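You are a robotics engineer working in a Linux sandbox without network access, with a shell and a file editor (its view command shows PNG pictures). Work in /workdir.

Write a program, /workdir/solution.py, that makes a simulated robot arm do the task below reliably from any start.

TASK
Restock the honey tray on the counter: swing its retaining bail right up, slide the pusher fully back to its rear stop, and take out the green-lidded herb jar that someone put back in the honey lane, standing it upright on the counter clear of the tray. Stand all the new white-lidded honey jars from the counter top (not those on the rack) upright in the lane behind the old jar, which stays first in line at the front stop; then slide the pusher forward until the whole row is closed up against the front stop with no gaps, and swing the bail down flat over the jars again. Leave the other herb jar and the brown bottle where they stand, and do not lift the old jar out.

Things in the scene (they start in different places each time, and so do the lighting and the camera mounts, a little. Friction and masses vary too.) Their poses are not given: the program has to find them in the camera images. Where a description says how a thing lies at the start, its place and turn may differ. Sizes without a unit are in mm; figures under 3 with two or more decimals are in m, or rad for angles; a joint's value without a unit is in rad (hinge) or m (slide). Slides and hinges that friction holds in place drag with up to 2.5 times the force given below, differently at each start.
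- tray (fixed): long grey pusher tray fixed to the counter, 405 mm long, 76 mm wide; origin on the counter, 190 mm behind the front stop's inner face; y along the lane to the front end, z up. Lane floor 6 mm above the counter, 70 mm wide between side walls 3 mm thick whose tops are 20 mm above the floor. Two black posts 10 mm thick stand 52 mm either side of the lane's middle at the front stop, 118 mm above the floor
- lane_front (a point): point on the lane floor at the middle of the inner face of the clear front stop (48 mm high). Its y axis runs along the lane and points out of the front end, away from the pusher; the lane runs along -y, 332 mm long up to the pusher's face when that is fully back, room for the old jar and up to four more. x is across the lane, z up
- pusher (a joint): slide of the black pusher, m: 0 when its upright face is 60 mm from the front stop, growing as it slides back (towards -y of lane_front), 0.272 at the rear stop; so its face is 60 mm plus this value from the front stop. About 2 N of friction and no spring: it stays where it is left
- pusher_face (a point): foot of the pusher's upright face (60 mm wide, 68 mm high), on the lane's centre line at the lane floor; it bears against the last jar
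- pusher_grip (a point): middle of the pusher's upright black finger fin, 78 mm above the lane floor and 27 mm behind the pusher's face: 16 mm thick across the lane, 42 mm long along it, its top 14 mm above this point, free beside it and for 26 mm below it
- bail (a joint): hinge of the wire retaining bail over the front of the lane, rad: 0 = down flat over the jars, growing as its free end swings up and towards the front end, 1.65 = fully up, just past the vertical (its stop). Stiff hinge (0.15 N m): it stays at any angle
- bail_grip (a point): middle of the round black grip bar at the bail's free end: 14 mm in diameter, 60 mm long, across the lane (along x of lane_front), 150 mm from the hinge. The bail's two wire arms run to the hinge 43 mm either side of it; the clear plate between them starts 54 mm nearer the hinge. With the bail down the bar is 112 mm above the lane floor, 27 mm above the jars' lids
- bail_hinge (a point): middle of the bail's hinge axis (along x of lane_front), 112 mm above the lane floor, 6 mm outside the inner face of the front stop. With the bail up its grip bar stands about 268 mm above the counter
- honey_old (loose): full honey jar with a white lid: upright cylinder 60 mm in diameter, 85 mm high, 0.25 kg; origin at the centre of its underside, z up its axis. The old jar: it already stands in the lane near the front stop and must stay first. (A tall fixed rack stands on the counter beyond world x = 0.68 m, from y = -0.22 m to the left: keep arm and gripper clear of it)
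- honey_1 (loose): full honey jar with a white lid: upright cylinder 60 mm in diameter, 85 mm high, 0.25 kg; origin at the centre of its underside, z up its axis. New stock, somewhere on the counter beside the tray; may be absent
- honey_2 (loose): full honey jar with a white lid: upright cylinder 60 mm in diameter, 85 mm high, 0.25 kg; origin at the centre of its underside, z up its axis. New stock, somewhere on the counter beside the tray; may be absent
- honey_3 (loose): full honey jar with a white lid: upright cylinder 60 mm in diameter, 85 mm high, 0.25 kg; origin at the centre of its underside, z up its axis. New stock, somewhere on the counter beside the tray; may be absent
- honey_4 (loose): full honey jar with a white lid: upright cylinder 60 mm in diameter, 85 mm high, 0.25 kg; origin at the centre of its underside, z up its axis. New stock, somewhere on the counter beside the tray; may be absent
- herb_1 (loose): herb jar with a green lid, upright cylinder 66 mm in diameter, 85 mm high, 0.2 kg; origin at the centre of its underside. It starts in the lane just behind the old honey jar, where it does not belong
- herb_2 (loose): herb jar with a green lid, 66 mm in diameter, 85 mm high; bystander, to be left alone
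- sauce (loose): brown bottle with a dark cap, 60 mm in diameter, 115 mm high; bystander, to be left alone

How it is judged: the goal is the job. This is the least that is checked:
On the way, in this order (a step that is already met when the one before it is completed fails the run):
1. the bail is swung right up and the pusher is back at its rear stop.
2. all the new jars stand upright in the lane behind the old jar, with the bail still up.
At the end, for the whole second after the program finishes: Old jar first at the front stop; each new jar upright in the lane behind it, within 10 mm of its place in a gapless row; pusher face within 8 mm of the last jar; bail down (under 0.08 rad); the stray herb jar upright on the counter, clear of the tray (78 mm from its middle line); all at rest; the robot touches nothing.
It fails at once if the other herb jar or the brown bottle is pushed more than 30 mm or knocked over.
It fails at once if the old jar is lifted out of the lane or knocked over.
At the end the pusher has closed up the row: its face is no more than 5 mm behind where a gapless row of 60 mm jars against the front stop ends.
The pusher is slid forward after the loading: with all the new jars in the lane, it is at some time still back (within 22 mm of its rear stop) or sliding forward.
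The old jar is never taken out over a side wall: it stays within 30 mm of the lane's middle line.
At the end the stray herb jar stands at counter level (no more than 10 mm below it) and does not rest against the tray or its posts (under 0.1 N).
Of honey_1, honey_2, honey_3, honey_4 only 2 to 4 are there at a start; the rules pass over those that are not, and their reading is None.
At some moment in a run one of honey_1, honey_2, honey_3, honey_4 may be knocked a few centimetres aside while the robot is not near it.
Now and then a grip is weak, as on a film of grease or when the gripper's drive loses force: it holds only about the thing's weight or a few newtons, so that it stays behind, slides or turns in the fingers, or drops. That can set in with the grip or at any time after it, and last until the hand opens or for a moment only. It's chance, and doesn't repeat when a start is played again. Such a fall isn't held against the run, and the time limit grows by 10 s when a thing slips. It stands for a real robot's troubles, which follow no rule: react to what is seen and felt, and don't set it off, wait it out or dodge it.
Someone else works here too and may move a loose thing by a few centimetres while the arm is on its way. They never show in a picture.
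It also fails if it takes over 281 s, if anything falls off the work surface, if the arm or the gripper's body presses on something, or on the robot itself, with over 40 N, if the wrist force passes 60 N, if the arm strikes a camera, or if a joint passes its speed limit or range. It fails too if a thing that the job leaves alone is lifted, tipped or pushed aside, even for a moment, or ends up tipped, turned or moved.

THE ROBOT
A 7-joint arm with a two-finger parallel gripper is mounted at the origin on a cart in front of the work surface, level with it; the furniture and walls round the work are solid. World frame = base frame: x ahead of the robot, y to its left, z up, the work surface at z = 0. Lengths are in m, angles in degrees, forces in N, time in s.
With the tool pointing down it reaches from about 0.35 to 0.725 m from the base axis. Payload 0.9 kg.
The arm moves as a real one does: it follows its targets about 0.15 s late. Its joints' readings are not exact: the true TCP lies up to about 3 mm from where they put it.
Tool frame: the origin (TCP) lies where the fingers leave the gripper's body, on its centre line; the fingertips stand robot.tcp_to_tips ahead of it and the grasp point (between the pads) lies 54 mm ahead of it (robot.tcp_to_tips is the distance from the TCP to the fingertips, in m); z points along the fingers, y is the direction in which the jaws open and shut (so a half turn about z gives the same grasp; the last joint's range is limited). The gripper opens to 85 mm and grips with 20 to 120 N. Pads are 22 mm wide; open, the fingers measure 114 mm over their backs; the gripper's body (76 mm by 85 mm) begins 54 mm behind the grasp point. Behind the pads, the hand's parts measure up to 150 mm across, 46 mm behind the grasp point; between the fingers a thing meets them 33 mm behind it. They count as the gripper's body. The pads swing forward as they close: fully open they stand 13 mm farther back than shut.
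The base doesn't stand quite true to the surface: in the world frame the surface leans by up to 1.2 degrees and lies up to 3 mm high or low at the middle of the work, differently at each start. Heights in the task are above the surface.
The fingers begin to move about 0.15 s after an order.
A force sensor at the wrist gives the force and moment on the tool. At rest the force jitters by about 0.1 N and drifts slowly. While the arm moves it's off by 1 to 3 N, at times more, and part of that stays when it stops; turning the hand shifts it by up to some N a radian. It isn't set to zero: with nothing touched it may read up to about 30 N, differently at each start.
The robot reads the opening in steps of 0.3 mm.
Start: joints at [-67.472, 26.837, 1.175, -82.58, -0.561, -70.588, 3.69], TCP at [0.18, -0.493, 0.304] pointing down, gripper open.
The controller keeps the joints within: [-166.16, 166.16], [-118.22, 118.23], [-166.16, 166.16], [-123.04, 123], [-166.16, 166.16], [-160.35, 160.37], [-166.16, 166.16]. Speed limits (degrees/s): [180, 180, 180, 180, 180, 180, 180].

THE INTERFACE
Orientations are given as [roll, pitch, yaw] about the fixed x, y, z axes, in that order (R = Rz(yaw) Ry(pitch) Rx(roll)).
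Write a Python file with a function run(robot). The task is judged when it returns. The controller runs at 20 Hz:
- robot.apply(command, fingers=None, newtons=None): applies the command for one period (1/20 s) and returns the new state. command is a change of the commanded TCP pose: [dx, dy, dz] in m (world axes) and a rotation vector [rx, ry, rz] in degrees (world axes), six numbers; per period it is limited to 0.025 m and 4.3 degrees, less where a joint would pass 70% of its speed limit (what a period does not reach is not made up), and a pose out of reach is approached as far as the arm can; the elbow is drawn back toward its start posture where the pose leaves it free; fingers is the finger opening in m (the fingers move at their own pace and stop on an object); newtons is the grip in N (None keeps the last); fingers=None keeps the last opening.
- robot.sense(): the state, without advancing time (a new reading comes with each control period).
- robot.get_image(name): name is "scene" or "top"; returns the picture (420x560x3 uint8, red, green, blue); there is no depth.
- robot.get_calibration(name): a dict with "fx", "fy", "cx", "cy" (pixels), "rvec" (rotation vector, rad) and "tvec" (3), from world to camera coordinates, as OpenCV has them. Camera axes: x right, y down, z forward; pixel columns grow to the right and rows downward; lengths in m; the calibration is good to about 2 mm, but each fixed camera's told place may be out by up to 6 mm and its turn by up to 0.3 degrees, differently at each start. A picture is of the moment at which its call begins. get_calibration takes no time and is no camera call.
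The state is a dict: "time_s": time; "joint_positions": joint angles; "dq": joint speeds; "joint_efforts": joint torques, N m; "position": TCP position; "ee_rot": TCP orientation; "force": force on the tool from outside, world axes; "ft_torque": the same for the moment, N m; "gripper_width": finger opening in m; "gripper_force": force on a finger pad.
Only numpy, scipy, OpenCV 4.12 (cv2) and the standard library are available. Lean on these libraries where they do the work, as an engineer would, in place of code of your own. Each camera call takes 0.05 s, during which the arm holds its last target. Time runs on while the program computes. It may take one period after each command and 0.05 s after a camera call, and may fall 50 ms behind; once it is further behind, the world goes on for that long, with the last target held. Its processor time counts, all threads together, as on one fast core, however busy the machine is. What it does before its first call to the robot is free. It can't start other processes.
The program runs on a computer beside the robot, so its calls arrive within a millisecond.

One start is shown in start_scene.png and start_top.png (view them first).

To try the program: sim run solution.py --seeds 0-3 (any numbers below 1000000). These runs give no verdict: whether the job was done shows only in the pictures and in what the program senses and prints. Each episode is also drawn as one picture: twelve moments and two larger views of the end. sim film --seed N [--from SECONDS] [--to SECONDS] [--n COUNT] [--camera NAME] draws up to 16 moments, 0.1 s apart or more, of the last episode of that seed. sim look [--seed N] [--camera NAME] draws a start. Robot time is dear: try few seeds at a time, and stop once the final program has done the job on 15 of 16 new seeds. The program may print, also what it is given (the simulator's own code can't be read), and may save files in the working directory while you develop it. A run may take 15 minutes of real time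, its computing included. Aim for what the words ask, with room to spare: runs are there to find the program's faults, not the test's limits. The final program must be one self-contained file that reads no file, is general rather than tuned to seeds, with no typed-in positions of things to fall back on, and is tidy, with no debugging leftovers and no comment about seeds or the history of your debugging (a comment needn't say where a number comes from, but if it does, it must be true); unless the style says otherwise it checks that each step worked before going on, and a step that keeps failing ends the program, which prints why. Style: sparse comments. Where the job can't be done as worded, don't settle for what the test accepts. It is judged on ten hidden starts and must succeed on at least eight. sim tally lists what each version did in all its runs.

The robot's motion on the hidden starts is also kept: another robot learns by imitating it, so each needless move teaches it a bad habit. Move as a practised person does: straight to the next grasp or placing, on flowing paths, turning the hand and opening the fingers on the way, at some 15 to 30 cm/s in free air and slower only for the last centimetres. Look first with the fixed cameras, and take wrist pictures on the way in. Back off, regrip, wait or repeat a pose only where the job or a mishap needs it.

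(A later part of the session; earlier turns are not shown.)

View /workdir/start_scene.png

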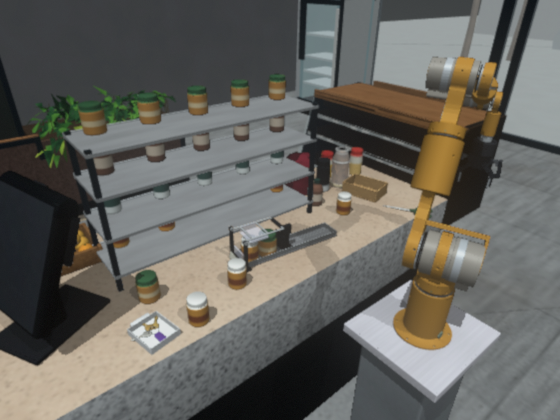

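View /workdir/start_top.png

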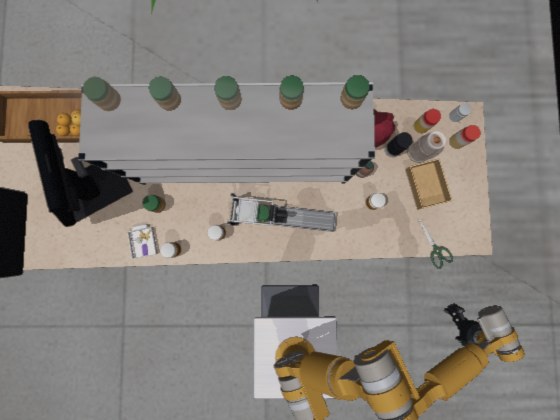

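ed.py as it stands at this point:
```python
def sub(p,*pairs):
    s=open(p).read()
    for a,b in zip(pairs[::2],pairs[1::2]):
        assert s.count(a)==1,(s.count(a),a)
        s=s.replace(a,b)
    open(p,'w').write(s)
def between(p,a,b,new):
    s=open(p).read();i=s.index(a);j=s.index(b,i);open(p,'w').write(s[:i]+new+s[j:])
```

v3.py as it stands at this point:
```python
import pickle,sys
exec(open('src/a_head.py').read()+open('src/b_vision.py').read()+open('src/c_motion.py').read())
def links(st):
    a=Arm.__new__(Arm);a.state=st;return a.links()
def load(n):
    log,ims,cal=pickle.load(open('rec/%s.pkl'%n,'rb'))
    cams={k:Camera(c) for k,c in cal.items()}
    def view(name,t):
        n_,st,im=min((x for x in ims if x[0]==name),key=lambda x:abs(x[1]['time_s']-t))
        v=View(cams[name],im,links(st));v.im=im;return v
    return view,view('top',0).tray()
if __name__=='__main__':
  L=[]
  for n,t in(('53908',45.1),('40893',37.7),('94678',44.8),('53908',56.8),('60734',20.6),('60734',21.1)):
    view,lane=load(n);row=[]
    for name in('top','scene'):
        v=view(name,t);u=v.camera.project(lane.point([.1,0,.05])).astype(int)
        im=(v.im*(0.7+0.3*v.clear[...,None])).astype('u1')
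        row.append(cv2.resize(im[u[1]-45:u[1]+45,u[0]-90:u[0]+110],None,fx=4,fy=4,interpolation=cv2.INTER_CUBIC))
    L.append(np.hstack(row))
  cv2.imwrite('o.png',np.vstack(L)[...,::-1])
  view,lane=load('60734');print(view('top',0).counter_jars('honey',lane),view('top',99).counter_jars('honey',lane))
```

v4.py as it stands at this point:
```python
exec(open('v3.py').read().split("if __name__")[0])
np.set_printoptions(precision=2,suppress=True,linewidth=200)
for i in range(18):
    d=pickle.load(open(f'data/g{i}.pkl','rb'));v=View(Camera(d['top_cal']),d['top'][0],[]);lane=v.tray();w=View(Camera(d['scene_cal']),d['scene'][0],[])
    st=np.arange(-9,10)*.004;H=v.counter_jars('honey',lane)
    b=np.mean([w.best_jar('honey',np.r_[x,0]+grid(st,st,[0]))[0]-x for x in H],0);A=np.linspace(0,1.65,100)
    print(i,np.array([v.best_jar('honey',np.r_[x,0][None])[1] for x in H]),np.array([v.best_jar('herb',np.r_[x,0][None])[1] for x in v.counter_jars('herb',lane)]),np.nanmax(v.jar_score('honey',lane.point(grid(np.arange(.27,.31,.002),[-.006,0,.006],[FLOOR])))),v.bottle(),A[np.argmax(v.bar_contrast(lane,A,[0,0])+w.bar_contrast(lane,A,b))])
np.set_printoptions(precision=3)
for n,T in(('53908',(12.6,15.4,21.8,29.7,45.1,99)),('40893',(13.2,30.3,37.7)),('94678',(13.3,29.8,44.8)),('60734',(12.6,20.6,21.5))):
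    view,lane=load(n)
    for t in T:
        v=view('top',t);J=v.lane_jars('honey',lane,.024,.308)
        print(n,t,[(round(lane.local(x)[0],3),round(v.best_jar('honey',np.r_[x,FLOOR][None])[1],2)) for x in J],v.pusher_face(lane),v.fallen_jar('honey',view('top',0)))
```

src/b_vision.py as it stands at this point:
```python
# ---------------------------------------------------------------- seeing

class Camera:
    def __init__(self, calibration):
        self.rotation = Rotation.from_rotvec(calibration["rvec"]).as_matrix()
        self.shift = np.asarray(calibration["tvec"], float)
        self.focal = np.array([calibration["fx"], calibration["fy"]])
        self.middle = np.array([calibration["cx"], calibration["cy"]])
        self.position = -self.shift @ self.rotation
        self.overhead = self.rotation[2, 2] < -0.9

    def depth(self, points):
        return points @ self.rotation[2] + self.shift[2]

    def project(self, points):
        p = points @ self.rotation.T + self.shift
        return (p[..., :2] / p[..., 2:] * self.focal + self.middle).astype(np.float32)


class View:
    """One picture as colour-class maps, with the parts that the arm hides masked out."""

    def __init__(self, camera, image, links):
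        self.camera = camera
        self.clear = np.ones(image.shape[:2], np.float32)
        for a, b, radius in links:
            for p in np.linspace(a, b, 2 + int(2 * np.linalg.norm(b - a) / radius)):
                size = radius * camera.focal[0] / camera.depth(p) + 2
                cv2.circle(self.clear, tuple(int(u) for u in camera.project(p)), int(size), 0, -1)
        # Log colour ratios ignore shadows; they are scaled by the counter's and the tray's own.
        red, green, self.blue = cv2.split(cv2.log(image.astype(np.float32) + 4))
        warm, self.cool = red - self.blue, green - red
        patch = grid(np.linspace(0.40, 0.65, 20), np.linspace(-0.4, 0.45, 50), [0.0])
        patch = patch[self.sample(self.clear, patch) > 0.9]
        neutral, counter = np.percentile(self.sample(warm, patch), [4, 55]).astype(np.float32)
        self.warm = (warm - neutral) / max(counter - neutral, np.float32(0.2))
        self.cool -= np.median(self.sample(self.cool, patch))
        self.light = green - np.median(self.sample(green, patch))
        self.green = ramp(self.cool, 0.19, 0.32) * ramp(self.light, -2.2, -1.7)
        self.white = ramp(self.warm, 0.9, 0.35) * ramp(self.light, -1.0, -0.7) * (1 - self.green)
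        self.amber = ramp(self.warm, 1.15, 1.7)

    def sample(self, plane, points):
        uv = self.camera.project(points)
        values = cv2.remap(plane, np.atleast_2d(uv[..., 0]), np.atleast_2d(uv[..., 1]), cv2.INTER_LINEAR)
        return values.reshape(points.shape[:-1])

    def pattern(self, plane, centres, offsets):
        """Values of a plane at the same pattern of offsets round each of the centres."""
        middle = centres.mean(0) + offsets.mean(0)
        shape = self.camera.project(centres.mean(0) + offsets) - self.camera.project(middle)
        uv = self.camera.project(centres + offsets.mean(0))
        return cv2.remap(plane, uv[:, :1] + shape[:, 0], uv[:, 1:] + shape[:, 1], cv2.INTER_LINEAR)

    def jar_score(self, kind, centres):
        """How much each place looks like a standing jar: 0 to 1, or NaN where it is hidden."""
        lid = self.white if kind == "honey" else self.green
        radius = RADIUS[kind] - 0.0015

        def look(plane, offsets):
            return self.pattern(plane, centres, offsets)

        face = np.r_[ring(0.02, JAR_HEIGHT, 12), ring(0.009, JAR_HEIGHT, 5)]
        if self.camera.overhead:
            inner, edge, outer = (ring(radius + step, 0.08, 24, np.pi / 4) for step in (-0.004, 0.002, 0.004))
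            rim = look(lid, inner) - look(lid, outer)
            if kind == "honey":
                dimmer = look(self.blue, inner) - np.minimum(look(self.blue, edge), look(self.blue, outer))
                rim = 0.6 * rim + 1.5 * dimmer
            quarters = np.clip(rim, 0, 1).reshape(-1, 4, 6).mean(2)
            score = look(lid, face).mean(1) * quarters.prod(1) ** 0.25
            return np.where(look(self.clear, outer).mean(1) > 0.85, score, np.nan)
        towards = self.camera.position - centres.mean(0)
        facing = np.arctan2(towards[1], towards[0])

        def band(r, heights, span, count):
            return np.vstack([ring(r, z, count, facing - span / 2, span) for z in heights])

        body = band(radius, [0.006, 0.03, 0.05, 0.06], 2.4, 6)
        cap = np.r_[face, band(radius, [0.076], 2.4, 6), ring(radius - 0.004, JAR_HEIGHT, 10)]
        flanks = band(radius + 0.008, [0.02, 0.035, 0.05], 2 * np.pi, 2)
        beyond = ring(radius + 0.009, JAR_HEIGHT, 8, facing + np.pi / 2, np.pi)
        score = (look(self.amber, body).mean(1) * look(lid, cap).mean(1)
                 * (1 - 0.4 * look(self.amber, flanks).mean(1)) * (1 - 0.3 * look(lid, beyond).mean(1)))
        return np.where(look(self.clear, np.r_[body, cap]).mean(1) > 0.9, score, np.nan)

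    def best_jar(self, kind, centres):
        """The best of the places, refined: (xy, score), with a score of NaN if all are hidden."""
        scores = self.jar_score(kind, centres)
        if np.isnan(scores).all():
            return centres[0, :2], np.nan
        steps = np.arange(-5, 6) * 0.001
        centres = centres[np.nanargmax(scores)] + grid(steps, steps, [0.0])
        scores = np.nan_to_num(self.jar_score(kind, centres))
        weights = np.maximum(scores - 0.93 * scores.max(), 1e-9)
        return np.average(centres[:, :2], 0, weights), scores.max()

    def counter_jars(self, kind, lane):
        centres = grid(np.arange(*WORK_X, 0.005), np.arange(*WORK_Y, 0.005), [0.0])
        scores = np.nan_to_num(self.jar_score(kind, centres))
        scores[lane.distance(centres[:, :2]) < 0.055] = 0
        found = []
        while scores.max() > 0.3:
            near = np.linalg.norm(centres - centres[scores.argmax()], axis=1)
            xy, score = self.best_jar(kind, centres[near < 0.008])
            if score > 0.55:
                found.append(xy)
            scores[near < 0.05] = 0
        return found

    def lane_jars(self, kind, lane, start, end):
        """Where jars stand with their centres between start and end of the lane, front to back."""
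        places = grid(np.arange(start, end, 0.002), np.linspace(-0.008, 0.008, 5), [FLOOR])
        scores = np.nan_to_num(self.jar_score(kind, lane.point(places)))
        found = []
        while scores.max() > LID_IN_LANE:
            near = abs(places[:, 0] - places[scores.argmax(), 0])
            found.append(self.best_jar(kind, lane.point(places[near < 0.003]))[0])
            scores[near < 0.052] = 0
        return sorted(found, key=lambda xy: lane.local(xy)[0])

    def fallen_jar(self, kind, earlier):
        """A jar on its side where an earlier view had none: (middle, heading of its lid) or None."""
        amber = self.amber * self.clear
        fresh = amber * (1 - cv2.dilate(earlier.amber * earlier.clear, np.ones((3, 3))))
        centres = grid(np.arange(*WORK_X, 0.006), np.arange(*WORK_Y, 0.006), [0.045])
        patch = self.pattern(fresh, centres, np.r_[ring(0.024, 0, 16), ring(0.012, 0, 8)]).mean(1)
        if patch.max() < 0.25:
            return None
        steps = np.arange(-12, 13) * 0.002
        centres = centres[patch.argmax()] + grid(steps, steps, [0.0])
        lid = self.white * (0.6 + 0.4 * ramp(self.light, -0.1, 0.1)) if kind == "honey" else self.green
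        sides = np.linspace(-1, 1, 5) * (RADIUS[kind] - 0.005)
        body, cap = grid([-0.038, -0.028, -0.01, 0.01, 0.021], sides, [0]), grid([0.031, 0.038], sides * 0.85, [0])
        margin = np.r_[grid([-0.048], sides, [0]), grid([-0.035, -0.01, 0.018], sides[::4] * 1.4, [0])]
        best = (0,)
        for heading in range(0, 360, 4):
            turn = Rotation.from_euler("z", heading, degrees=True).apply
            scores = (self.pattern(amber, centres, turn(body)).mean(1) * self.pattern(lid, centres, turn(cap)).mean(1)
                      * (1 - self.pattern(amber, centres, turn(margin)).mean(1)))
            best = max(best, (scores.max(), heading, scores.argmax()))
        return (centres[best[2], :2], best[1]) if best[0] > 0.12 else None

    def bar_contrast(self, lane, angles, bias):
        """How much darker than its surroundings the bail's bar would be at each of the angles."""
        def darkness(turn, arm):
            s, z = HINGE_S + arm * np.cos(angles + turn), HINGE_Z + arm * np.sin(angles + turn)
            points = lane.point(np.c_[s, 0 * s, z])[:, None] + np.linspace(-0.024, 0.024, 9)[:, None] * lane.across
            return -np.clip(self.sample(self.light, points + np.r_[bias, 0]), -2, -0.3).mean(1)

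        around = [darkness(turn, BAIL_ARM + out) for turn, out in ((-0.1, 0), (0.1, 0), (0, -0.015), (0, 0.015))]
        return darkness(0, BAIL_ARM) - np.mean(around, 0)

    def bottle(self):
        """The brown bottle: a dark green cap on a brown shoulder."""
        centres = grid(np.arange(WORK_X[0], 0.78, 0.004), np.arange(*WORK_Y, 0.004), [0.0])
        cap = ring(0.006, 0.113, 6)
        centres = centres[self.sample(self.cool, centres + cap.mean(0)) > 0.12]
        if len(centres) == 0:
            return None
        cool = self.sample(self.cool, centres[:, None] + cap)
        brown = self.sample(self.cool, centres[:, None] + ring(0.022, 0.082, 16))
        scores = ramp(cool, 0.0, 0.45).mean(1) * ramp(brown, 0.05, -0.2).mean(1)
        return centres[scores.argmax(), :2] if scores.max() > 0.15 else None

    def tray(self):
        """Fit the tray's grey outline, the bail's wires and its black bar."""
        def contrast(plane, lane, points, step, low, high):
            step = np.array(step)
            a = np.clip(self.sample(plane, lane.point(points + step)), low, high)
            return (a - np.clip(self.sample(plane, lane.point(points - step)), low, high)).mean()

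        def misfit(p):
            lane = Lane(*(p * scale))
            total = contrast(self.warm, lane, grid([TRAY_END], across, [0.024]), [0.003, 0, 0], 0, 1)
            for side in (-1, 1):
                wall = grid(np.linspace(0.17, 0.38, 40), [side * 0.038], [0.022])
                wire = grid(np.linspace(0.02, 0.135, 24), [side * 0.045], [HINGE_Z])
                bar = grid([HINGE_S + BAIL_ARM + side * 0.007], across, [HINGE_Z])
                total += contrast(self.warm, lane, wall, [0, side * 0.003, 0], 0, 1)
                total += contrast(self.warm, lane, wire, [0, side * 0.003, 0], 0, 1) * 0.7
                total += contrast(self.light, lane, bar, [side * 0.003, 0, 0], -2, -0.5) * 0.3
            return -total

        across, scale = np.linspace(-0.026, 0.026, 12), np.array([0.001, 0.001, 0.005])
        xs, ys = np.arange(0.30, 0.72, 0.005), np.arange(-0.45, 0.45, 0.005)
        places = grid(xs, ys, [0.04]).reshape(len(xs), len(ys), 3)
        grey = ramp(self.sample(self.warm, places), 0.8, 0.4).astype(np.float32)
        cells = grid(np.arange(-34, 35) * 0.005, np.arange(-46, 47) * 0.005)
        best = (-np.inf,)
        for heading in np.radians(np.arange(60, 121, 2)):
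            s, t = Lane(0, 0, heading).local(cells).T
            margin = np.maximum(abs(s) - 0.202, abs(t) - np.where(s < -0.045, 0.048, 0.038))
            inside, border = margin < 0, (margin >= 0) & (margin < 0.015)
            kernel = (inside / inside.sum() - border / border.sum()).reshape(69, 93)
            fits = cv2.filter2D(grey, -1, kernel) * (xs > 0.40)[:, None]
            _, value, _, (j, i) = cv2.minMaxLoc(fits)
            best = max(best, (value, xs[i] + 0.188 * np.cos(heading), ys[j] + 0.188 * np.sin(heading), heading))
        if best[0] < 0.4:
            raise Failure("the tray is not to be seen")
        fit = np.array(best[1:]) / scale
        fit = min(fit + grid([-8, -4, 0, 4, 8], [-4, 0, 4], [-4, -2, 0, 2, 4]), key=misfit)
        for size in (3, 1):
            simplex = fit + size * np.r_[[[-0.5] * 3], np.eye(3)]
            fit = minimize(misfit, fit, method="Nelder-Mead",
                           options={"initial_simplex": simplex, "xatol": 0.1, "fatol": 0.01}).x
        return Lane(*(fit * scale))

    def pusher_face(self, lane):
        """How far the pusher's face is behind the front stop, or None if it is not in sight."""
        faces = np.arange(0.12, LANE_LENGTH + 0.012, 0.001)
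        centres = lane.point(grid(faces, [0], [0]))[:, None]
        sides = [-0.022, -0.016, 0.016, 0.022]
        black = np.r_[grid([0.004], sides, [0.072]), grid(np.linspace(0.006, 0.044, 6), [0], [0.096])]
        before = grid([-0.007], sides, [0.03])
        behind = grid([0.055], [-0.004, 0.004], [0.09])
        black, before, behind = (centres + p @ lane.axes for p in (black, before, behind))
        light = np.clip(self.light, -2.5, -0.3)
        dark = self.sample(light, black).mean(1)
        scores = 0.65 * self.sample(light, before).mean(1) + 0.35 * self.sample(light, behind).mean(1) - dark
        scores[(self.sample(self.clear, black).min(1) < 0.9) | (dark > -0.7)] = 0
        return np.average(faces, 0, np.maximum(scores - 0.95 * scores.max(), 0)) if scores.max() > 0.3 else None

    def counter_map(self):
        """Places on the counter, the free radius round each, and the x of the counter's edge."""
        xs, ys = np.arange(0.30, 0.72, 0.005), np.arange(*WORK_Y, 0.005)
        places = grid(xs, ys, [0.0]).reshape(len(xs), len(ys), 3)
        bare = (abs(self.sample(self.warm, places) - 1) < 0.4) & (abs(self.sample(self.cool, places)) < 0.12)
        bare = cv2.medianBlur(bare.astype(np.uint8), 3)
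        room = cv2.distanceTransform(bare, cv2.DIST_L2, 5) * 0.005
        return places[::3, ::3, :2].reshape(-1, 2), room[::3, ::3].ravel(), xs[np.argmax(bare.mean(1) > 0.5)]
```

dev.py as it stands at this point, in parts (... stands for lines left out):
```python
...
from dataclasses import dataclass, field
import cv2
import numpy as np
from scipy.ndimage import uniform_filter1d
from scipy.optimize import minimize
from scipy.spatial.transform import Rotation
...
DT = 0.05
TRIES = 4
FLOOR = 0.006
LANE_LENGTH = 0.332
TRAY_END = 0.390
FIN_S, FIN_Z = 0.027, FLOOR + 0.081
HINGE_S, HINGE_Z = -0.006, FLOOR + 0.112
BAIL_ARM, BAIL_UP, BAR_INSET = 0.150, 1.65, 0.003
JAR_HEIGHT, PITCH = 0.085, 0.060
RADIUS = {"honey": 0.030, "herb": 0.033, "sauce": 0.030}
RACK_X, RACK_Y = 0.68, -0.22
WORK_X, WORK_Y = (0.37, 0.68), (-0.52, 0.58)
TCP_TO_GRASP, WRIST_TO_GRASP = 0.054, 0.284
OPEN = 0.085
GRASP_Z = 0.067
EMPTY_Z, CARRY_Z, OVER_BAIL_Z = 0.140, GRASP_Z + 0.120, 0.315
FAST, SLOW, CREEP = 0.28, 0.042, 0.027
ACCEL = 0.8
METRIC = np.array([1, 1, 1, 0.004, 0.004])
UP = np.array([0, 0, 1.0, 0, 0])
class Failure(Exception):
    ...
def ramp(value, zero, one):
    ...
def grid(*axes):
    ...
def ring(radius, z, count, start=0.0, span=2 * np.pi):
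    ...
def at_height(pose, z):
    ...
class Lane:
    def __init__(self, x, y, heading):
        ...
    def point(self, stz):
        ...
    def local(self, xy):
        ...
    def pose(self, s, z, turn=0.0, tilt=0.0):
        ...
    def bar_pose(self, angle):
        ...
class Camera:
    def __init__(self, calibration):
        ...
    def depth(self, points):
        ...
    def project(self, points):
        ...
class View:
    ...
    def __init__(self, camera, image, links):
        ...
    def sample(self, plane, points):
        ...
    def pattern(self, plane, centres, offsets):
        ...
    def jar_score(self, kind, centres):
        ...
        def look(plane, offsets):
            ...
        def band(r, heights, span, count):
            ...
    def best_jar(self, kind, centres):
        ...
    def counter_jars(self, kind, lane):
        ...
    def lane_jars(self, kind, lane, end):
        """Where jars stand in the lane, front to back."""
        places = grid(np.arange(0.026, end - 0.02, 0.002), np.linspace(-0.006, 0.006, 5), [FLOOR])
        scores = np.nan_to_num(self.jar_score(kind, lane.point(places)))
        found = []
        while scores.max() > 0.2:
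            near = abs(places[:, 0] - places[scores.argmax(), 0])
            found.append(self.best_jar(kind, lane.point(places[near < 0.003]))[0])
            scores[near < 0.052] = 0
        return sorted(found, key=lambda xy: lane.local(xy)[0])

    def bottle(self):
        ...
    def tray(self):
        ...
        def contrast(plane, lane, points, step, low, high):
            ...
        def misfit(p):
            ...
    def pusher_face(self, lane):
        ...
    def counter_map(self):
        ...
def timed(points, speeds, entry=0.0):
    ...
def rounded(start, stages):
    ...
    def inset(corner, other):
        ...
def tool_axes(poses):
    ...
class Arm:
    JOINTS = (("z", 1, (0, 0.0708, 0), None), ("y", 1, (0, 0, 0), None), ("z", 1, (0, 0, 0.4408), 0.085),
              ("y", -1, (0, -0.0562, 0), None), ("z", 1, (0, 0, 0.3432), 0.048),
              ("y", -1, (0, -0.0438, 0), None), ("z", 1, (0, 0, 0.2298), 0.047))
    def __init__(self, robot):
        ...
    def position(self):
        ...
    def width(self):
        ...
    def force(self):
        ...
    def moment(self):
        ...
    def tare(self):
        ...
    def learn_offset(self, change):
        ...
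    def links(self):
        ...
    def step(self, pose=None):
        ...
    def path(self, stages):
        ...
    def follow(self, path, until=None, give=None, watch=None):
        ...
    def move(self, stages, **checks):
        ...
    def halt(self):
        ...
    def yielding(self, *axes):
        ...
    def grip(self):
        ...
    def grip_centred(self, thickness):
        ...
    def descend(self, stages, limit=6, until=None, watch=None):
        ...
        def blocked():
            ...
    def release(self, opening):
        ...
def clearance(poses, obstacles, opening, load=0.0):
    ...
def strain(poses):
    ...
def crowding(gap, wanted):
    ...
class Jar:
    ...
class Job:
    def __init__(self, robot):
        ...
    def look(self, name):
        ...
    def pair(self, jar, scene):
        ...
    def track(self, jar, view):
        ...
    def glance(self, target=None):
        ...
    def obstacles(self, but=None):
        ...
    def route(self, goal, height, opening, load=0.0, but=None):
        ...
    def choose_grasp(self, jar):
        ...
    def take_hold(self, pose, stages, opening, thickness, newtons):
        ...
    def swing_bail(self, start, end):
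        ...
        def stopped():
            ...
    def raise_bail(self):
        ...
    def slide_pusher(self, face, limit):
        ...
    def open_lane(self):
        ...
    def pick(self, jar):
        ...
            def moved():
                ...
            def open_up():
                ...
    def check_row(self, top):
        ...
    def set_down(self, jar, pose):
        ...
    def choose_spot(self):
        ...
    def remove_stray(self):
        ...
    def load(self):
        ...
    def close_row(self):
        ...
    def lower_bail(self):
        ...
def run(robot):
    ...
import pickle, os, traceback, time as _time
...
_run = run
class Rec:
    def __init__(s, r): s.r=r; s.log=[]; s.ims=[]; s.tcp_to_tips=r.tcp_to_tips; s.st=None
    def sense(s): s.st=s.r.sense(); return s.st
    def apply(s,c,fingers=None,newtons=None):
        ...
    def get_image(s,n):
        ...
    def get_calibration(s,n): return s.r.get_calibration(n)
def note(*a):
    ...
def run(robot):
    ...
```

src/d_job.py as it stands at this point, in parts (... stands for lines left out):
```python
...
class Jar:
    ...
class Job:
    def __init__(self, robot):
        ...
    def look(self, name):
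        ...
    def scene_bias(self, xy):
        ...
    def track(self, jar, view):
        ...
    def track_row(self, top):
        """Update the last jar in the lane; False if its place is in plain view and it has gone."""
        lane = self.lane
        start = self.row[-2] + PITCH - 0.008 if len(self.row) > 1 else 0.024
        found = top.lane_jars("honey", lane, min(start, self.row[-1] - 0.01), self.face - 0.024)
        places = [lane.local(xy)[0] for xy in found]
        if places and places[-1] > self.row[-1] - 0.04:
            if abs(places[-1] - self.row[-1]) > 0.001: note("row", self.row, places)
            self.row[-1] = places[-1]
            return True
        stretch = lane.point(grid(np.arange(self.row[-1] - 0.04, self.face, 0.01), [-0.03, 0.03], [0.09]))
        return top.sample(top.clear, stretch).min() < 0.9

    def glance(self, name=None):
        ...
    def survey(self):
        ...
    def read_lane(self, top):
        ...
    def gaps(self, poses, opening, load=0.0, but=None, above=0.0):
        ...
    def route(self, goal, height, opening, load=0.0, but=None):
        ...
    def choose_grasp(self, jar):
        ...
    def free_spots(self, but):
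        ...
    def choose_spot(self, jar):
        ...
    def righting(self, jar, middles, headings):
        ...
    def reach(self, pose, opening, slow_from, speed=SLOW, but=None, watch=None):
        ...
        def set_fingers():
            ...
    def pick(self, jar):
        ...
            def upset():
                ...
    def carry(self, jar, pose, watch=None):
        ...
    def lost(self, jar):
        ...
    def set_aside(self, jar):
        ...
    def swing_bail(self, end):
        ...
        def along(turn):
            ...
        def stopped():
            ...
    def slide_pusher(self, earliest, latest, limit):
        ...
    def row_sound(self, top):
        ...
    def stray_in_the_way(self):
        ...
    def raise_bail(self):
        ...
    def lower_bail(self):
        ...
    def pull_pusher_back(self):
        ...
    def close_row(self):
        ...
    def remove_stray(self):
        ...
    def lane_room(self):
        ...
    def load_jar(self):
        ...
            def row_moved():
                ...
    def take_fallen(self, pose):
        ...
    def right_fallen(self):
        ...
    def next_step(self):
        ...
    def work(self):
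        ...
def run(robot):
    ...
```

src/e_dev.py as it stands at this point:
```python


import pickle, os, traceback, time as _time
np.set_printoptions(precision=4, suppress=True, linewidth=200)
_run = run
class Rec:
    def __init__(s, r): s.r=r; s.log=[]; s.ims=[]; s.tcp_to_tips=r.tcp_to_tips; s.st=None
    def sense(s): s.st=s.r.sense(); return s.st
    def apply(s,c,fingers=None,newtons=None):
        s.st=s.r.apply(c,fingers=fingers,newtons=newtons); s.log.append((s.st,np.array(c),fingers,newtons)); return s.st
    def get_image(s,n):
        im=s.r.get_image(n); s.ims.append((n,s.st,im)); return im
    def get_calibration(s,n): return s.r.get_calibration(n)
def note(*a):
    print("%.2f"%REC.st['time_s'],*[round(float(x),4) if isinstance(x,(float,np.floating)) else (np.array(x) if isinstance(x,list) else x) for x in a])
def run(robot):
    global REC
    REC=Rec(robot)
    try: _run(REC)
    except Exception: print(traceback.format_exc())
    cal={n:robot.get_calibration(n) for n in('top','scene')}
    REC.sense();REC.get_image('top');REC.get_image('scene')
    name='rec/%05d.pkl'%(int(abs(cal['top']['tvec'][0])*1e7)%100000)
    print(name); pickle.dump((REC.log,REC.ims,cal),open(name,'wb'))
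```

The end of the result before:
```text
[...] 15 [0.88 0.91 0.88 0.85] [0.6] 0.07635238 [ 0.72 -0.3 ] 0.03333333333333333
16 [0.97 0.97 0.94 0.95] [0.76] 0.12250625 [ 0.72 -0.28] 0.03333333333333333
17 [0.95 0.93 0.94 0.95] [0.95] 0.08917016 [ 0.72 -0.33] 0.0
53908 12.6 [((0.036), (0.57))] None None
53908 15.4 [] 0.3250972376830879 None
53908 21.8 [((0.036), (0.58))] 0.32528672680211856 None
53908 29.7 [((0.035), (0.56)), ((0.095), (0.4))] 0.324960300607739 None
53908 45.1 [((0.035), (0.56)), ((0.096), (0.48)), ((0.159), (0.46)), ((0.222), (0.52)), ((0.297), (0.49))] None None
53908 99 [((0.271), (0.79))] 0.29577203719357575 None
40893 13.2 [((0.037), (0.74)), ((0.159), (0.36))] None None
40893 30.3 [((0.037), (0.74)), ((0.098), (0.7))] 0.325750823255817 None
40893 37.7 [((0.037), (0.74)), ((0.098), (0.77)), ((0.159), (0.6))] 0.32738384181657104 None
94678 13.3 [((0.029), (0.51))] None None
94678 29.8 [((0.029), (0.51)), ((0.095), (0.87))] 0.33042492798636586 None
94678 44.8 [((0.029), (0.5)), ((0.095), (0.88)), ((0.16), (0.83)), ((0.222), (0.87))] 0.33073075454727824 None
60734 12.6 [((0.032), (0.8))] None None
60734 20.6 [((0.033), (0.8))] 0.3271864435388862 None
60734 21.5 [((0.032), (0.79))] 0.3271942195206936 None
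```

```bash
cd /workdir; cat > v5.py <<'E'
exec(open('v3.py').read().split("if __name__")[0])
np.set_printoptions(precision=2,suppress=True,linewidth=200)
face=np.r_[ring(0.02, JAR_HEIGHT, 12), ring(0.009, JAR_HEIGHT, 5)]
for i in (0,6,10,13,15,16,11):
    d=pickle.load(open(f'data/g{i}.pkl','rb'));v=View(Camera(d['top_cal']),d['top'][0],[]);lane=v.tray()
    lg=np.log(d['top'][0].astype('f4')+4);ex=lg[...,1]-(lg[...,0]+lg[...,2])/2
    P=[np.r_[v.counter_jars('herb',lane)[0],0],np.r_[v.counter_jars('honey',lane)[0],0],lane.point([.3,0,0]),lane.point([.3,.08,0])]
    print(i,[np.array([v.sample(p,c+face).mean() for c in P]) for p in(v.cool,ex)])
for n,T in(('53908',(21.8,45.1)),('40893',(13.2,37.7)),('94678',(44.8,)),('60734',(20.6,))):
    view,lane=load(n)
    for t in T:
        v=view('top',t);J=v.lane_jars('honey',lane,.024,.308)
        for x in J:
            c=np.r_[x,FLOOR];l=v.sample(v.light,c+face)
            w=np.max([v.sample(v.warm,c+ring(r,.075,24,np.pi/4)) for r in(.029,.031)],0)-v.sample(v.warm,c+face).mean()
            b=v.sample(v.blue,c+ring(.0245,.08,24,np.pi/4))-np.min([v.sample(v.blue,c+ring(r,.08,24,np.pi/4)) for r in(.0305,.0325)],0)
            print(n,t,lane.local(x)*100,'light %.2f %.3f'%(l.mean(),l.std()),w.reshape(4,6).mean(1),'b',np.percentile(b,[10,25,50]))
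E
python3 v5.py | sed 's/np.float..//g;s/, dtype=float32//g'
```

```text
0 [array([ 0.6 ,  0.09,  0.11, -0.  ]), array([ 0.44,  0.01, -0.  ,  0.01])]
6 [array([ 0.43,  0.08,  0.1 , -0.01]), array([ 0.31, -0.01, -0.02, -0.  ])]
10 [array([0.39, 0.09, 0.08, 0.  ]), array([ 0.28, -0.  , -0.03, -0.  ])]
13 [array([0.39, 0.08, 0.08, 0.  ]), array([ 0.29,  0.  , -0.02,  0.01])]
15 [array([ 0.34,  0.08,  0.08, -0.01]), array([ 0.27, -0.01, -0.01,  0.01])]
16 [array([0.4 , 0.09, 0.11, 0.  ]), array([0.29, 0.  , 0.  , 0.01])]
11 [array([ 0.6 ,  0.09,  0.11, -0.  ]), array([ 0.42, -0.  , -0.02, -0.  ])]
53908 21.8 [ 3.57 -0.4 ] light 0.15 0.011 [0.03 0.26 0.23 0.19] b [0.15 0.21 0.32]
53908 45.1 [ 3.53 -0.46] light 0.15 0.013 [0.03 0.23 0.29 0.22] b [0.08 0.18 0.31]
53908 45.1 [ 9.59 -0.52] light 0.15 0.006 [0.25 0.34 0.1  0.1 ] b [0.11 0.18 0.27]
53908 45.1 [15.9  -0.45] light 0.15 0.005 [0.3  0.11 0.44 0.17] b [0.08 0.16 0.24]
53908 45.1 [22.17 -0.39] light 0.15 0.010 [ 0.4   0.1  -0.13  0.19] b [0.08 0.17 0.35]
53908 45.1 [29.71  1.16] light -0.06 0.110 [-0.01 -0.01 -0.07  0.84] b [0.01 0.05 0.2 ]
40893 13.2 [ 3.71 -0.18] light 0.16 0.012 [0.02 0.12 0.68 0.18] b [0.32 0.37 0.48]
40893 13.2 [15.93  1.06] light -0.21 0.069 [ 0.06  0.01 -0.01  0.79] b [-0.1   0.02  0.08]
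40893 37.7 [ 3.71 -0.18] light 0.16 0.012 [0.03 0.12 0.67 0.18] b [0.33 0.37 0.48]
40893 37.7 [ 9.82 -0.12] light 0.16 0.014 [0.38 0.12 0.37 0.04] b [0.29 0.36 0.48]
40893 37.7 [15.89 -0.03] light 0.16 0.013 [0.21 0.2  0.08 0.07] b [0.26 0.29 0.34]
94678 44.8 [2.91 0.33] light -0.07 0.207 [0.01 0.4  0.38 0.27] b [-0.04  0.09  0.4 ]
94678 44.8 [9.47 0.05] light 0.16 0.013 [0.47 0.69 0.29 0.17] b [0.3  0.42 0.58]
94678 44.8 [15.98  0.06] light 0.16 0.013 [0.32 0.71 0.22 0.12] b [0.31 0.38 0.48]
94678 44.8 [22.19 -0.06] light 0.16 0.013 [0.57 0.57 0.04 0.11] b [0.38 0.46 0.57]
60734 20.6 [ 3.29 -0.  ] light -0.03 0.182 [0.09 1.05 0.64 0.17] b [0.28 0.39 0.52]
```

```bash
cd /workdir; python3 - <<'E'
from ed import *
p='src/b_vision.py'
sub(p,'ramp(self.cool, 0.19, 0.32)','ramp(self.cool, 0.15, 0.28)',
'grid([-0.007], sides, [0.03])','grid([-0.005], sides, [0.012])',
'''        scores = np.nan_to_num(self.jar_score(kind, lane.point(places)))
''','''        scores = np.nan_to_num(self.jar_score(kind, lane.point(places)))
        # The lane's floor can be as white as a lid, but it is ribbed.
        rough = abs(cv2.Laplacian(cv2.GaussianBlur(self.light, (3, 3), 0.6), -1))
        face = np.r_[ring(0.018, JAR_HEIGHT, 18), ring(0.011, JAR_HEIGHT, 12)]
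        if kind == "honey":
            scores *= ramp(np.percentile(self.pattern(rough, lane.point(places), face), 40, axis=1), 0.05, 0.025)
''')
E
cat > v5.py <<'E'
exec(open('v3.py').read().split("if __name__")[0])
np.set_printoptions(precision=3,suppress=True,linewidth=200)
face = np.r_[ring(0.018, JAR_HEIGHT, 18), ring(0.011, JAR_HEIGHT, 12)]
def R(v,C): return np.percentile(v.pattern(abs(cv2.Laplacian(cv2.GaussianBlur(v.light, (3, 3), 0.6), -1)),C,face),40,axis=1)
for i in range(18):
    d=pickle.load(open(f'data/g{i}.pkl','rb'));v=View(Camera(d['top_cal']),d['top'][0],[]);lane=v.tray()
    print(i,R(v,np.array([np.r_[x,0] for x in v.counter_jars('honey',lane)])),R(v,lane.point(grid([.28,.3,.32],[-.008,0,.008],[FLOOR]))).min(),v.pusher_face(lane),[v.best_jar('herb',np.r_[x,0][None])[1] for x in v.counter_jars('herb',lane)])
for n,T in(('53908',(21.8,45.1)),('40893',(13.2,37.7)),('94678',(13.3,44.8,)),('60734',(12.6,20.6,))):
    view,lane=load(n)
    for t in T:
        v=view('top',t);J=v.lane_jars('honey',lane,.024,.308)
        print(n,t,np.array([lane.local(x)[0] for x in J]),R(v,np.array([np.r_[x,FLOOR] for x in J])) if J else 0,v.pusher_face(lane))
E
python3 v5.py | sed 's/np.float..//g;s/, dtype=float32//g'
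```

```text
0 [0.004 0.007 0.006 0.008] 0.024231866 0.18771163079517927 [(0.9694731)]
1 [0.004 0.005 0.006 0.005] 0.033950783 0.18579204736372143 [(0.97748995)]
2 [0.005 0.012 0.004 0.005] 0.024346935 0.19907346788462005 [(0.9667613)]
3 [0.006 0.007 0.008 0.007] 0.0147510655 0.19716332839475811 [(0.93428993)]
4 [0.007 0.006 0.007] 0.0221554 0.17767457955458923 [(0.973879)]
5 [0.004 0.007 0.004] 0.020561922 0.18825599531112014 [(0.9331836)]
6 [0.005 0.007 0.006] 0.02342383 0.16879299913343532 [(0.872344)]
7 [0.008 0.006 0.01  0.005] 0.014409328 0.1644595445278332 [(0.95157653)]
8 [0.006 0.004 0.009] 0.01470093 0.1709616894033322 [(0.9727779)]
9 [0.009 0.004 0.003 0.008] 0.010354877 0.2044288312252826 [(0.9661593)]
10 [0.008 0.006 0.003 0.004] 0.020603362 0.196241964274021 [(0.85580695)]
11 [0.006 0.006 0.027] 0.044799924 0.14581342287819693 [(0.9702241)]
12 [0.008 0.008] 0.03235588 0.1738098209186108 [(0.9577885)]
13 [0.008 0.004 0.005 0.005] 0.023317035 0.1863436199692361 [(0.86878645)]
14 [0.007 0.004 0.004 0.011] 0.025178583 0.1468804626059438 [(0.98054737)]
15 [0.006 0.004 0.006 0.004] 0.01398048 0.176038927343571 [(0.7595742)]
16 [0.007 0.006 0.007 0.009] 0.02407098 0.18809926144997416 [(0.86415976)]
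17 [0.009 0.008 0.007 0.009] 0.017383503 0.17049661503160618 [(0.96418446)]
53908 21.8 [0.036] [0.004] 0.32528672680211856
53908 45.1 [0.035 0.096 0.159 0.222] [0.004 0.008 0.005 0.003] None
40893 13.2 [0.037] [0.005] None
40893 37.7 [0.037 0.098 0.159] [0.008 0.006 0.009] 0.32733327314176164
94678 13.3 [0.029] [0.027] None
94678 44.8 [0.029 0.095 0.16  0.222] [0.025 0.006 0.006 0.006] 0.330654575462424
60734 12.6 [] 0 None
60734 20.6 [] 0 0.3271864435388862
```

```bash
cd /workdir; python3 - <<'E'
from ed import *
p='src/b_vision.py'
between(p,"        # The lane's floor",'        found = []\n        while scores.max() > LID','''        if kind == "honey":
            # The lane's floor can look white too, but it is ribbed and duller than a lid.
            face = np.r_[ring(0.018, JAR_HEIGHT, 18), ring(0.011, JAR_HEIGHT, 12)]
            rough = abs(cv2.Laplacian(cv2.GaussianBlur(self.light, (3, 3), 0.6), -1))
            smooth = ramp(np.percentile(self.pattern(rough, lane.point(places), face), 40, axis=1), 0.018, 0.01)
            bright = ramp(np.percentile(self.pattern(self.light, lane.point(places), face), 70, axis=1), 0.04, 0.09)
            scores *= np.max([smooth, bright, places[:, 0] < 0.05], 0)
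''')
sub(p,'np.linspace(-0.008, 0.008, 5)','np.linspace(-0.006, 0.006, 5)')
p='src/d_job.py'
between(p,'        places = [lane.local(xy)[0] for xy in found]','        stretch =','''        place = min((lane.local(xy)[0] for xy in found), key=lambda s: abs(s - self.row[-1]), default=-1)
        if place > self.row[-1] - 0.04:
            if abs(place - self.row[-1]) > 0.001: note("row", self.row, place)
            self.row[-1] = place
            return True
''')
sub('src/e_dev.py',"        s.st=s.r.apply(","        if FORCE and FORCE[0]<s.st['time_s']<FORCE[0]+0.12: fingers=0.075\n        s.st=s.r.apply(",
"_run = run","""_run = run
FORCE=[];DROPS={}
_carry=Job.carry;NC=[0]
def carry(self,*a,**k):
    NC[0]+=1
    if NC[0] in DROPS: FORCE[:]=[REC.st['time_s']+DROPS[NC[0]]];note('FORCED',FORCE)
    return _carry(self,*a,**k)
Job.carry=carry""")
E
python3 v5.py | tail -8| sed 's/np.float..//g;s/, dtype=float32//g'
cat src/[a-e]_*.py > dev.py; time sim run dev.py --seeds 7-8,13,5 2>&1 | grep -v ' route 0 '
```

```text
53908 21.8 [0.036] [0.004] 0.32528672680211856
53908 45.1 [0.035 0.096 0.159 0.222] [0.004 0.008 0.005 0.003] None
40893 13.2 [0.037] [0.005] None
40893 37.7 [0.037 0.098 0.159] [0.007 0.006 0.009] 0.32733327314176164
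94678 13.3 [0.027] [0.03] None
94678 44.8 [0.027 0.095 0.16  0.222] [0.03  0.006 0.006 0.006] 0.330654575462424
60734 12.6 [0.032] [0.096] None
60734 20.6 [0.033] [0.083] 0.3271864435388862
seed 7: ran (60.68 s, 0.28 s of it while the program computed)
  peaks (forces smoothed over 0.04 s; joint_speed as a share of its limit): {'wrist_N': 32.8, 'joint_speed': 0.36}; upsets: ['honey_2 knocked at 35.6 s']
  printed:
    0.05 STEP ('raise_bail', 4)
    6.92 bail True 1.6303 [ 2.0996 -9.8568  6.0451] 0.0131 [-0.0004 -0.0039  0.    ]
    7.17 STEP ('pull_pusher_back', 4)
    7.17 route 3 0.0314 0.4685
    13.12 pusher True 0.3315 [-4.6131 16.3939  3.6656] 0.0155 [-0.0035 -0.0036  0.    ]
    13.18 lane [0.0337] Jar(kind='herb', xy=array([0.546, 0.084]), base=0.006, heading=0.0, missing=False)
    13.43 STEP ('remove_stray', 4)
    13.43 grasp [ 0.546   0.084   0.073  83.9297  0.    ] 0.085 0.0
    16.32 picked 0.0655 [ 0.8032  0.4165 11.9031] True
    19.23 carry True [ 0.0002 -0.0002  0.0006] [-6.824   1.5344 35.4336] 0.0655
    19.43 STEP ('load_jar', 4)
    19.43 grasp [ 0.518   0.292   0.067  93.9297  0.    ] 0.085 0.0257
    19.43 route 39 0.0258 0.3162
    20.57 moved True [0.518 0.292] [0.0014 0.004 ] 0.8232
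    20.57 cut False False [-0.3625 -1.1817  0.0751]
    20.57 grasp [  0.5194   0.296    0.067  103.9297   0.    ] 0.085 0.04
    22.73 picked 0.0597 [-2.3107 -0.1056 13.6206] True
    22.73 route 45 0.0251 0.407
    26.12 carry True [ 0.0002 -0.0003 -0.0022] [-8.2843  0.6207 33.3125] 0.0597
    26.73 STEP ('load_jar', 3)
    26.73 grasp [ 0.449   0.355   0.067  83.9297  0.    ] 0.085 0.0
    26.73 route 39 0.0365 0.3718
    29.73 row [0.0338 0.0955] 0.0999
    30.07 picked 0.0597 [-0.7117  0.2452  9.6498] True
    30.07 route 36 0.0493 0.4048
    33.73 carry True [ 0.0005 -0.0004 -0.0038] [-6.8958  1.2017 33.0425] 0.0597
    34.48 STEP ('load_jar', 2)
    34.48 grasp [ 0.4684 -0.3052  0.067  83.9297  0.    ] 0.085 0.0
    37.48 row [0.0338 0.0948 0.1548] 0.1736
    37.83 picked 0.0593 [ 0.2965  1.9627 11.7403] True
    40.62 carry True [ 0.0002 -0.0003  0.0054] [-6.267   3.6343 29.7996] 0.0593
    41.73 STEP ('load_jar', 1)
    41.73 grasp [ 0.6552 -0.2632  0.067  23.9297 18.    ] 0.085 0.2645
    41.73 route 12 0.0292 0.3765
    44.77 row [0.0338 0.0944 0.1544 0.2144] 0.2168
    45.12 picked 0.0593 [-3.1172  1.2563 11.2286] True
    45.12 route 12 0.0245 0.3806
    48.23 carry True [ 0.0001 -0.0002  0.0018] [-7.46   -0.9616 37.2081] 0.0593
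    48.42 STEP ('close_row', 0)
    52.08 pusher True 0.2979 [  0.9198 -29.2351  -5.7723] 0.0155 [-0.0035 -0.0036  0.    ]
    52.33 STEP ('lower_bail', 0)
    52.33 route 3 0.0278 0.5486
    55.52 sound [0.837  0.8548 0.7794 0.9292] 0.296 Jar(kind='herb', xy=array([0.4343, 0.129 ]), base=0.0, heading=0.0, missing=False)
    58.38 bail True 0.0303 [-5.1139  5.1439 20.7526] 0.0131 [-0.0035 -0.0036  0.    ]
    The tray is restocked.
    rec/23905.pkl
seed 8: stopped at 60.96 s: the program stopped with an error, or used up its computing time (60.96 s, 0.31 s of it while the program computed)
  peaks (forces smoothed over 0.04 s; joint_speed as a share of its limit): {'wrist_N': 35.99, 'joint_speed': 0.39}; upsets: ['honey_4 knocked at 16.1 s', 'honey_1 was moved 16 mm at 37.2 s']
  printed:
    Traceback (most recent call last):
      File "/workdir/dev.py", line 1165, in run
        print(name); pickle.dump((REC.log,REC.ims,cal),open(name,'wb'))
                     ~~~~~~~~~~~^^^^^^^^^^^^^^^^^^^^^^^^^^^^^^^^^^^^^^^
    OSError: [Errno 27] File too large
    0.05 STEP ('raise_bail', 4)
    6.91 bail True 1.6477 [ 5.7038 -9.906   4.4051] 0.0131 [-0.0001  0.0007  0.    ]
    7.16 STEP ('pull_pusher_back', 4)
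    7.16 route 3 0.0294 0.4884
    12.56 pusher True 0.3291 [-1.5214 15.4448  3.1171] 0.0155 [-0.0003  0.0006  0.    ]
    12.61 lane [0.0351] Jar(kind='herb', xy=array([0.4705, 0.0607]), base=0.006, heading=0.0, missing=False)
    12.86 STEP ('remove_stray', 4)
    12.86 grasp [ 0.4705  0.0607  0.073  96.2952  0.    ] 0.085 0.0
    15.71 picked 0.0655 [ 1.1104  0.7448 10.1603] True
    19.11 carry True [ 0.0012 -0.0004 -0.    ] [-2.5264  0.1333 15.0859] 0.0655
    19.31 STEP ('load_jar', 4)
    19.31 grasp [ 0.4045  0.3215  0.067  96.2952  0.    ] 0.085 0.0124
    19.31 route 63 0.0223 0.5686
    19.46 moved True [ 0.4876 -0.411 ] [0.0053 0.0694] 0.9358
    22.96 picked 0.0593 [0.9427 1.2    6.5775] True
    22.96 route 64 0.0257 0.6203
    24.61 row [0.035] 0.036
    26.91 carry True [ 0.0004 -0.0002  0.0005] [-4.5484  2.9751 36.8451] 0.0593
    27.56 STEP ('load_jar', 3)
    27.56 grasp [ 0.4978  0.3789  0.067  96.2952  0.    ] 0.085 0.0
    27.56 route 64 0.015 0.989
    31.46 picked 0.0593 [ 1.2144  1.2296 11.7461] True
    31.46 route 60 0.0219 0.5624
    35.06 carry True [ 0.0006 -0.0012  0.0016] [-4.3769  2.8606 38.7499] 0.0593
    35.66 STEP ('load_jar', 2)
    35.66 grasp [ 0.4929 -0.3416  0.067  96.2952  0.    ] 0.085 0.0183
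    37.81 moved False [ 0.609  -0.3488] [0.0103 0.0119] 0.8174
    37.81 moved False [ 0.4929 -0.3417] [-0.0028  0.0117] 0.6065
    37.81 cut False False [-0.0461  0.603  -0.6117]
    37.81 grasp [ 0.4901 -0.3299  0.067  96.2952  0.    ] 0.085 0.0
    39.61 row [0.0345 0.0946 0.1554] 0.1539
    39.96 picked 0.0593 [ 0.8956  0.8964 12.0291] True
    42.96 carry True [ 0.0005 -0.0004  0.0004] [-3.9853  2.7374 32.8256] 0.0593
    43.61 STEP ('load_jar', 1)
    43.61 grasp [ 0.6193 -0.3369  0.067  56.2952 10.    ] 0.085 0.16
    43.61 route 12 0.0331 0.3685
    46.66 row [0.0339 0.0939 0.1539 0.2145] 0.2216
    47.01 picked 0.0593 [-1.8136  1.3996 10.8026] True
    50.11 carry True [ 0.0003 -0.0003  0.0007] [-2.8073  1.6517 38.5308] 0.0593
    50.31 STEP ('close_row', 0)
    53.81 pusher True 0.2985 [  6.7225 -24.4411  -6.3839] 0.0155 [-0.0003  0.0006  0.    ]
    54.06 STEP ('lower_bail', 0)
    54.06 route 3 0.0278 0.549
    57.26 sound [0.5852 0.5871 0.7239 0.8013] 0.2946 Jar(kind='herb', xy=array([0.599 , 0.0844]), base=0.0, heading=0.0, missing=False)
    60.01 bail True 0.0438 [-7.9114  4.8716 32.023 ] 0.0131 [-0.0003  0.0006  0.    ]
    The tray is restocked.
    rec/36686.pkl
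seed 13: ran (59.93 s, 0.28 s of it while the program computed)
  peaks (forces smoothed over 0.04 s; joint_speed as a share of its limit): {'wrist_N': 30.93, 'joint_speed': 0.36}; upsets: ['honey_1 was moved 32 mm at 20.3 s', 'honey_1 knocked at 50.0 s']
  printed:
    0.05 STEP ('raise_bail', 4)
    6.98 bail True 1.6439 [  1.9288 -11.9269   6.8134] 0.0131 [-0.0004 -0.0042  0.    ]
    7.23 STEP ('pull_pusher_back', 4)
    7.23 route 3 0.0299 0.4788
    12.88 pusher True 0.3291 [-4.2987 15.0027  3.3448] 0.0155 [-0.0045 -0.0038  0.    ]
    12.93 lane [0.031] Jar(kind='herb', xy=array([0.5774, 0.0381]), base=0.006, heading=0.0, missing=False)
    13.18 STEP ('remove_stray', 4)
    13.18 grasp [ 0.5774  0.0381  0.073  84.1703  0.    ] 0.085 0.0
    16.03 picked 0.0655 [1.5654 1.0272 9.6582] True
    18.88 carry True [ 0.0002 -0.0002  0.0023] [-3.9476  2.9271 36.5987] 0.0655
    19.08 STEP ('load_jar', 4)
    19.08 grasp [  0.4728   0.2      0.067  114.1703   0.    ] 0.085 0.06
    19.08 route 36 0.0327 0.2413
    20.48 moved False [0.5291 0.4133] [-0.0174 -0.0273] 0.971
    22.08 picked 0.0597 [1.7796 1.2654 9.8179] True
    22.08 route 25 0.0262 0.2895
    25.18 carry True [ 0.0003 -0.0001 -0.0014] [-4.4251  1.8966 27.1673] 0.0593
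    25.73 STEP ('load_jar', 3)
    25.73 grasp [ 0.512   0.3863  0.067  84.1703  0.    ] 0.085 0.0
    25.73 route 39 0.0292 0.4554
    29.03 row [0.031  0.0955] 0.0933
    29.38 picked 0.0597 [-0.0081  0.5421 10.1735] True
    29.38 route 36 0.0489 0.4728
    33.23 carry True [ 0.0004 -0.0003 -0.0021] [-4.6719  1.8998 28.3119] 0.0597
    33.83 STEP ('load_jar', 2)
    33.83 grasp [ 0.5045 -0.3976  0.067  84.1703  0.    ] 0.085 0.0
    37.33 picked 0.0593 [ 1.2266  0.9263 11.2849] True
    40.48 carry True [ 0.0005 -0.0003  0.0017] [-4.1625  1.7938 30.8912] 0.0593
    41.13 STEP ('load_jar', 1)
    41.13 grasp [ 0.6629 -0.2745  0.067  14.1703 18.    ] 0.085 0.293
    41.13 route 12 0.027 0.3921
    44.53 picked 0.0593 [-1.3426  0.1599  8.9372] True
    44.53 route 12 0.0231 0.4201
    47.63 carry True [ 0.0002 -0.0005  0.002 ] [-2.2259 -2.9131 26.5688] 0.0593
    47.83 STEP ('close_row', 0)
    51.48 pusher True 0.2975 [  1.4096 -25.1003  -4.3324] 0.0155 [-0.0045 -0.0038  0.    ]
    51.73 STEP ('lower_bail', 0)
    51.73 route 3 0.0278 0.5484
    54.93 sound [0.794  0.868  0.7708 0.9248] 0.2957 Jar(kind='herb', xy=array([0.4508, 0.0405]), base=0.0, heading=0.0, missing=False)
    57.68 bail True 0.0471 [-5.0662  5.0198 17.6305] 0.0131 [-0.0045 -0.0038  0.    ]
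    The tray is restocked.
    rec/81339.pkl
seed 5: ran (53.73 s, 0.28 s of it while the program computed)
  peaks (forces smoothed over 0.04 s; joint_speed as a share of its limit): {'wrist_N': 37.6, 'joint_speed': 0.38}
  printed:
    0.05 STEP ('raise_bail', 3)
    7.08 bail True 1.6317 [  1.3554 -11.7811   7.9996] 0.0131 [-0.0004 -0.0044  0.    ]
    7.33 STEP ('pull_pusher_back', 3)
    7.33 route 3 0.0303 0.4738
    13.18 pusher True 0.3332 [ 1.637  15.3299  3.2901] 0.0155 [-0.0003 -0.0044  0.    ]
    13.22 lane [0.0394] Jar(kind='herb', xy=array([0.5035, 0.1178]), base=0.006, heading=0.0, missing=False)
    13.47 STEP ('remove_stray', 3)
    13.47 grasp [ 0.5035  0.1178  0.073  84.6939  0.    ] 0.085 0.0
    16.38 picked 0.0655 [ 0.1805  0.7752 10.9099] True
    19.82 carry True [ 0.0006 -0.0001 -0.0007] [-2.5687  0.7791 17.0384] 0.0655
    20.02 STEP ('load_jar', 3)
    20.02 grasp [ 0.4558 -0.2362  0.067  84.6939  0.    ] 0.085 0.0
    23.48 picked 0.0593 [0.6768 0.0143 8.8868] True
    26.48 carry True [ 0.0003 -0.0003  0.0066] [-6.2976  0.7109 33.0646] 0.0593
    26.68 STEP ('load_jar', 2)
    26.68 grasp [ 0.5169  0.4145  0.067  84.6939  0.    ] 0.085 0.0
    26.68 route 36 0.0302 0.4481
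    30.02 row [0.0395 0.1108] 0.1131
    30.38 picked 0.0597 [0.9871 0.3943 6.6175] True
    30.38 route 42 0.0243 0.6079
    34.27 carry True [ 0.0004 -0.0002 -0.0056] [-6.8403  1.8829 41.1116] 0.0597
    34.48 STEP ('load_jar', 1)
    34.48 grasp [  0.5755  -0.3295   0.067  104.6939   0.    ] 0.085 0.04
    37.62 row [0.0395 0.1131 0.1843] 0.1825
    37.98 picked 0.0593 [1.3669 1.3259 7.7499] True
    41.02 carry True [0.0005 0.0001 0.0061] [-5.0264  2.2105 35.9665] 0.0593
    41.23 STEP ('close_row', 0)
    45.38 pusher True 0.2385 [  1.7662 -24.6253 -11.952 ] 0.0155 [-0.0003 -0.0044  0.    ]
    45.62 STEP ('lower_bail', 0)
    45.62 route 3 0.0278 0.5136
    48.67 sound [0.8396 0.8044 0.8487] 0.238 Jar(kind='herb', xy=array([0.6156, 0.0084]), base=0.0, heading=0.0, missing=False)
    51.48 bail True 0.0293 [-6.0497  5.4182 22.3326] 0.0131 [-0.0003 -0.0044  0.    ]
    The tray is restocked.
    rec/67982.pkl
seed 5 drawn, picture: /workdir/pics/film_29_5.png
seed 7 drawn, picture: /workdir/pics/film_29_7.png
seed 8 drawn, picture: /workdir/pics/film_29_8.png
seed 13 drawn, picture: /workdir/pics/film_29_13.png
4 run

real	10m7.221s
user	0m0.104s
sys	0m0.046s
```

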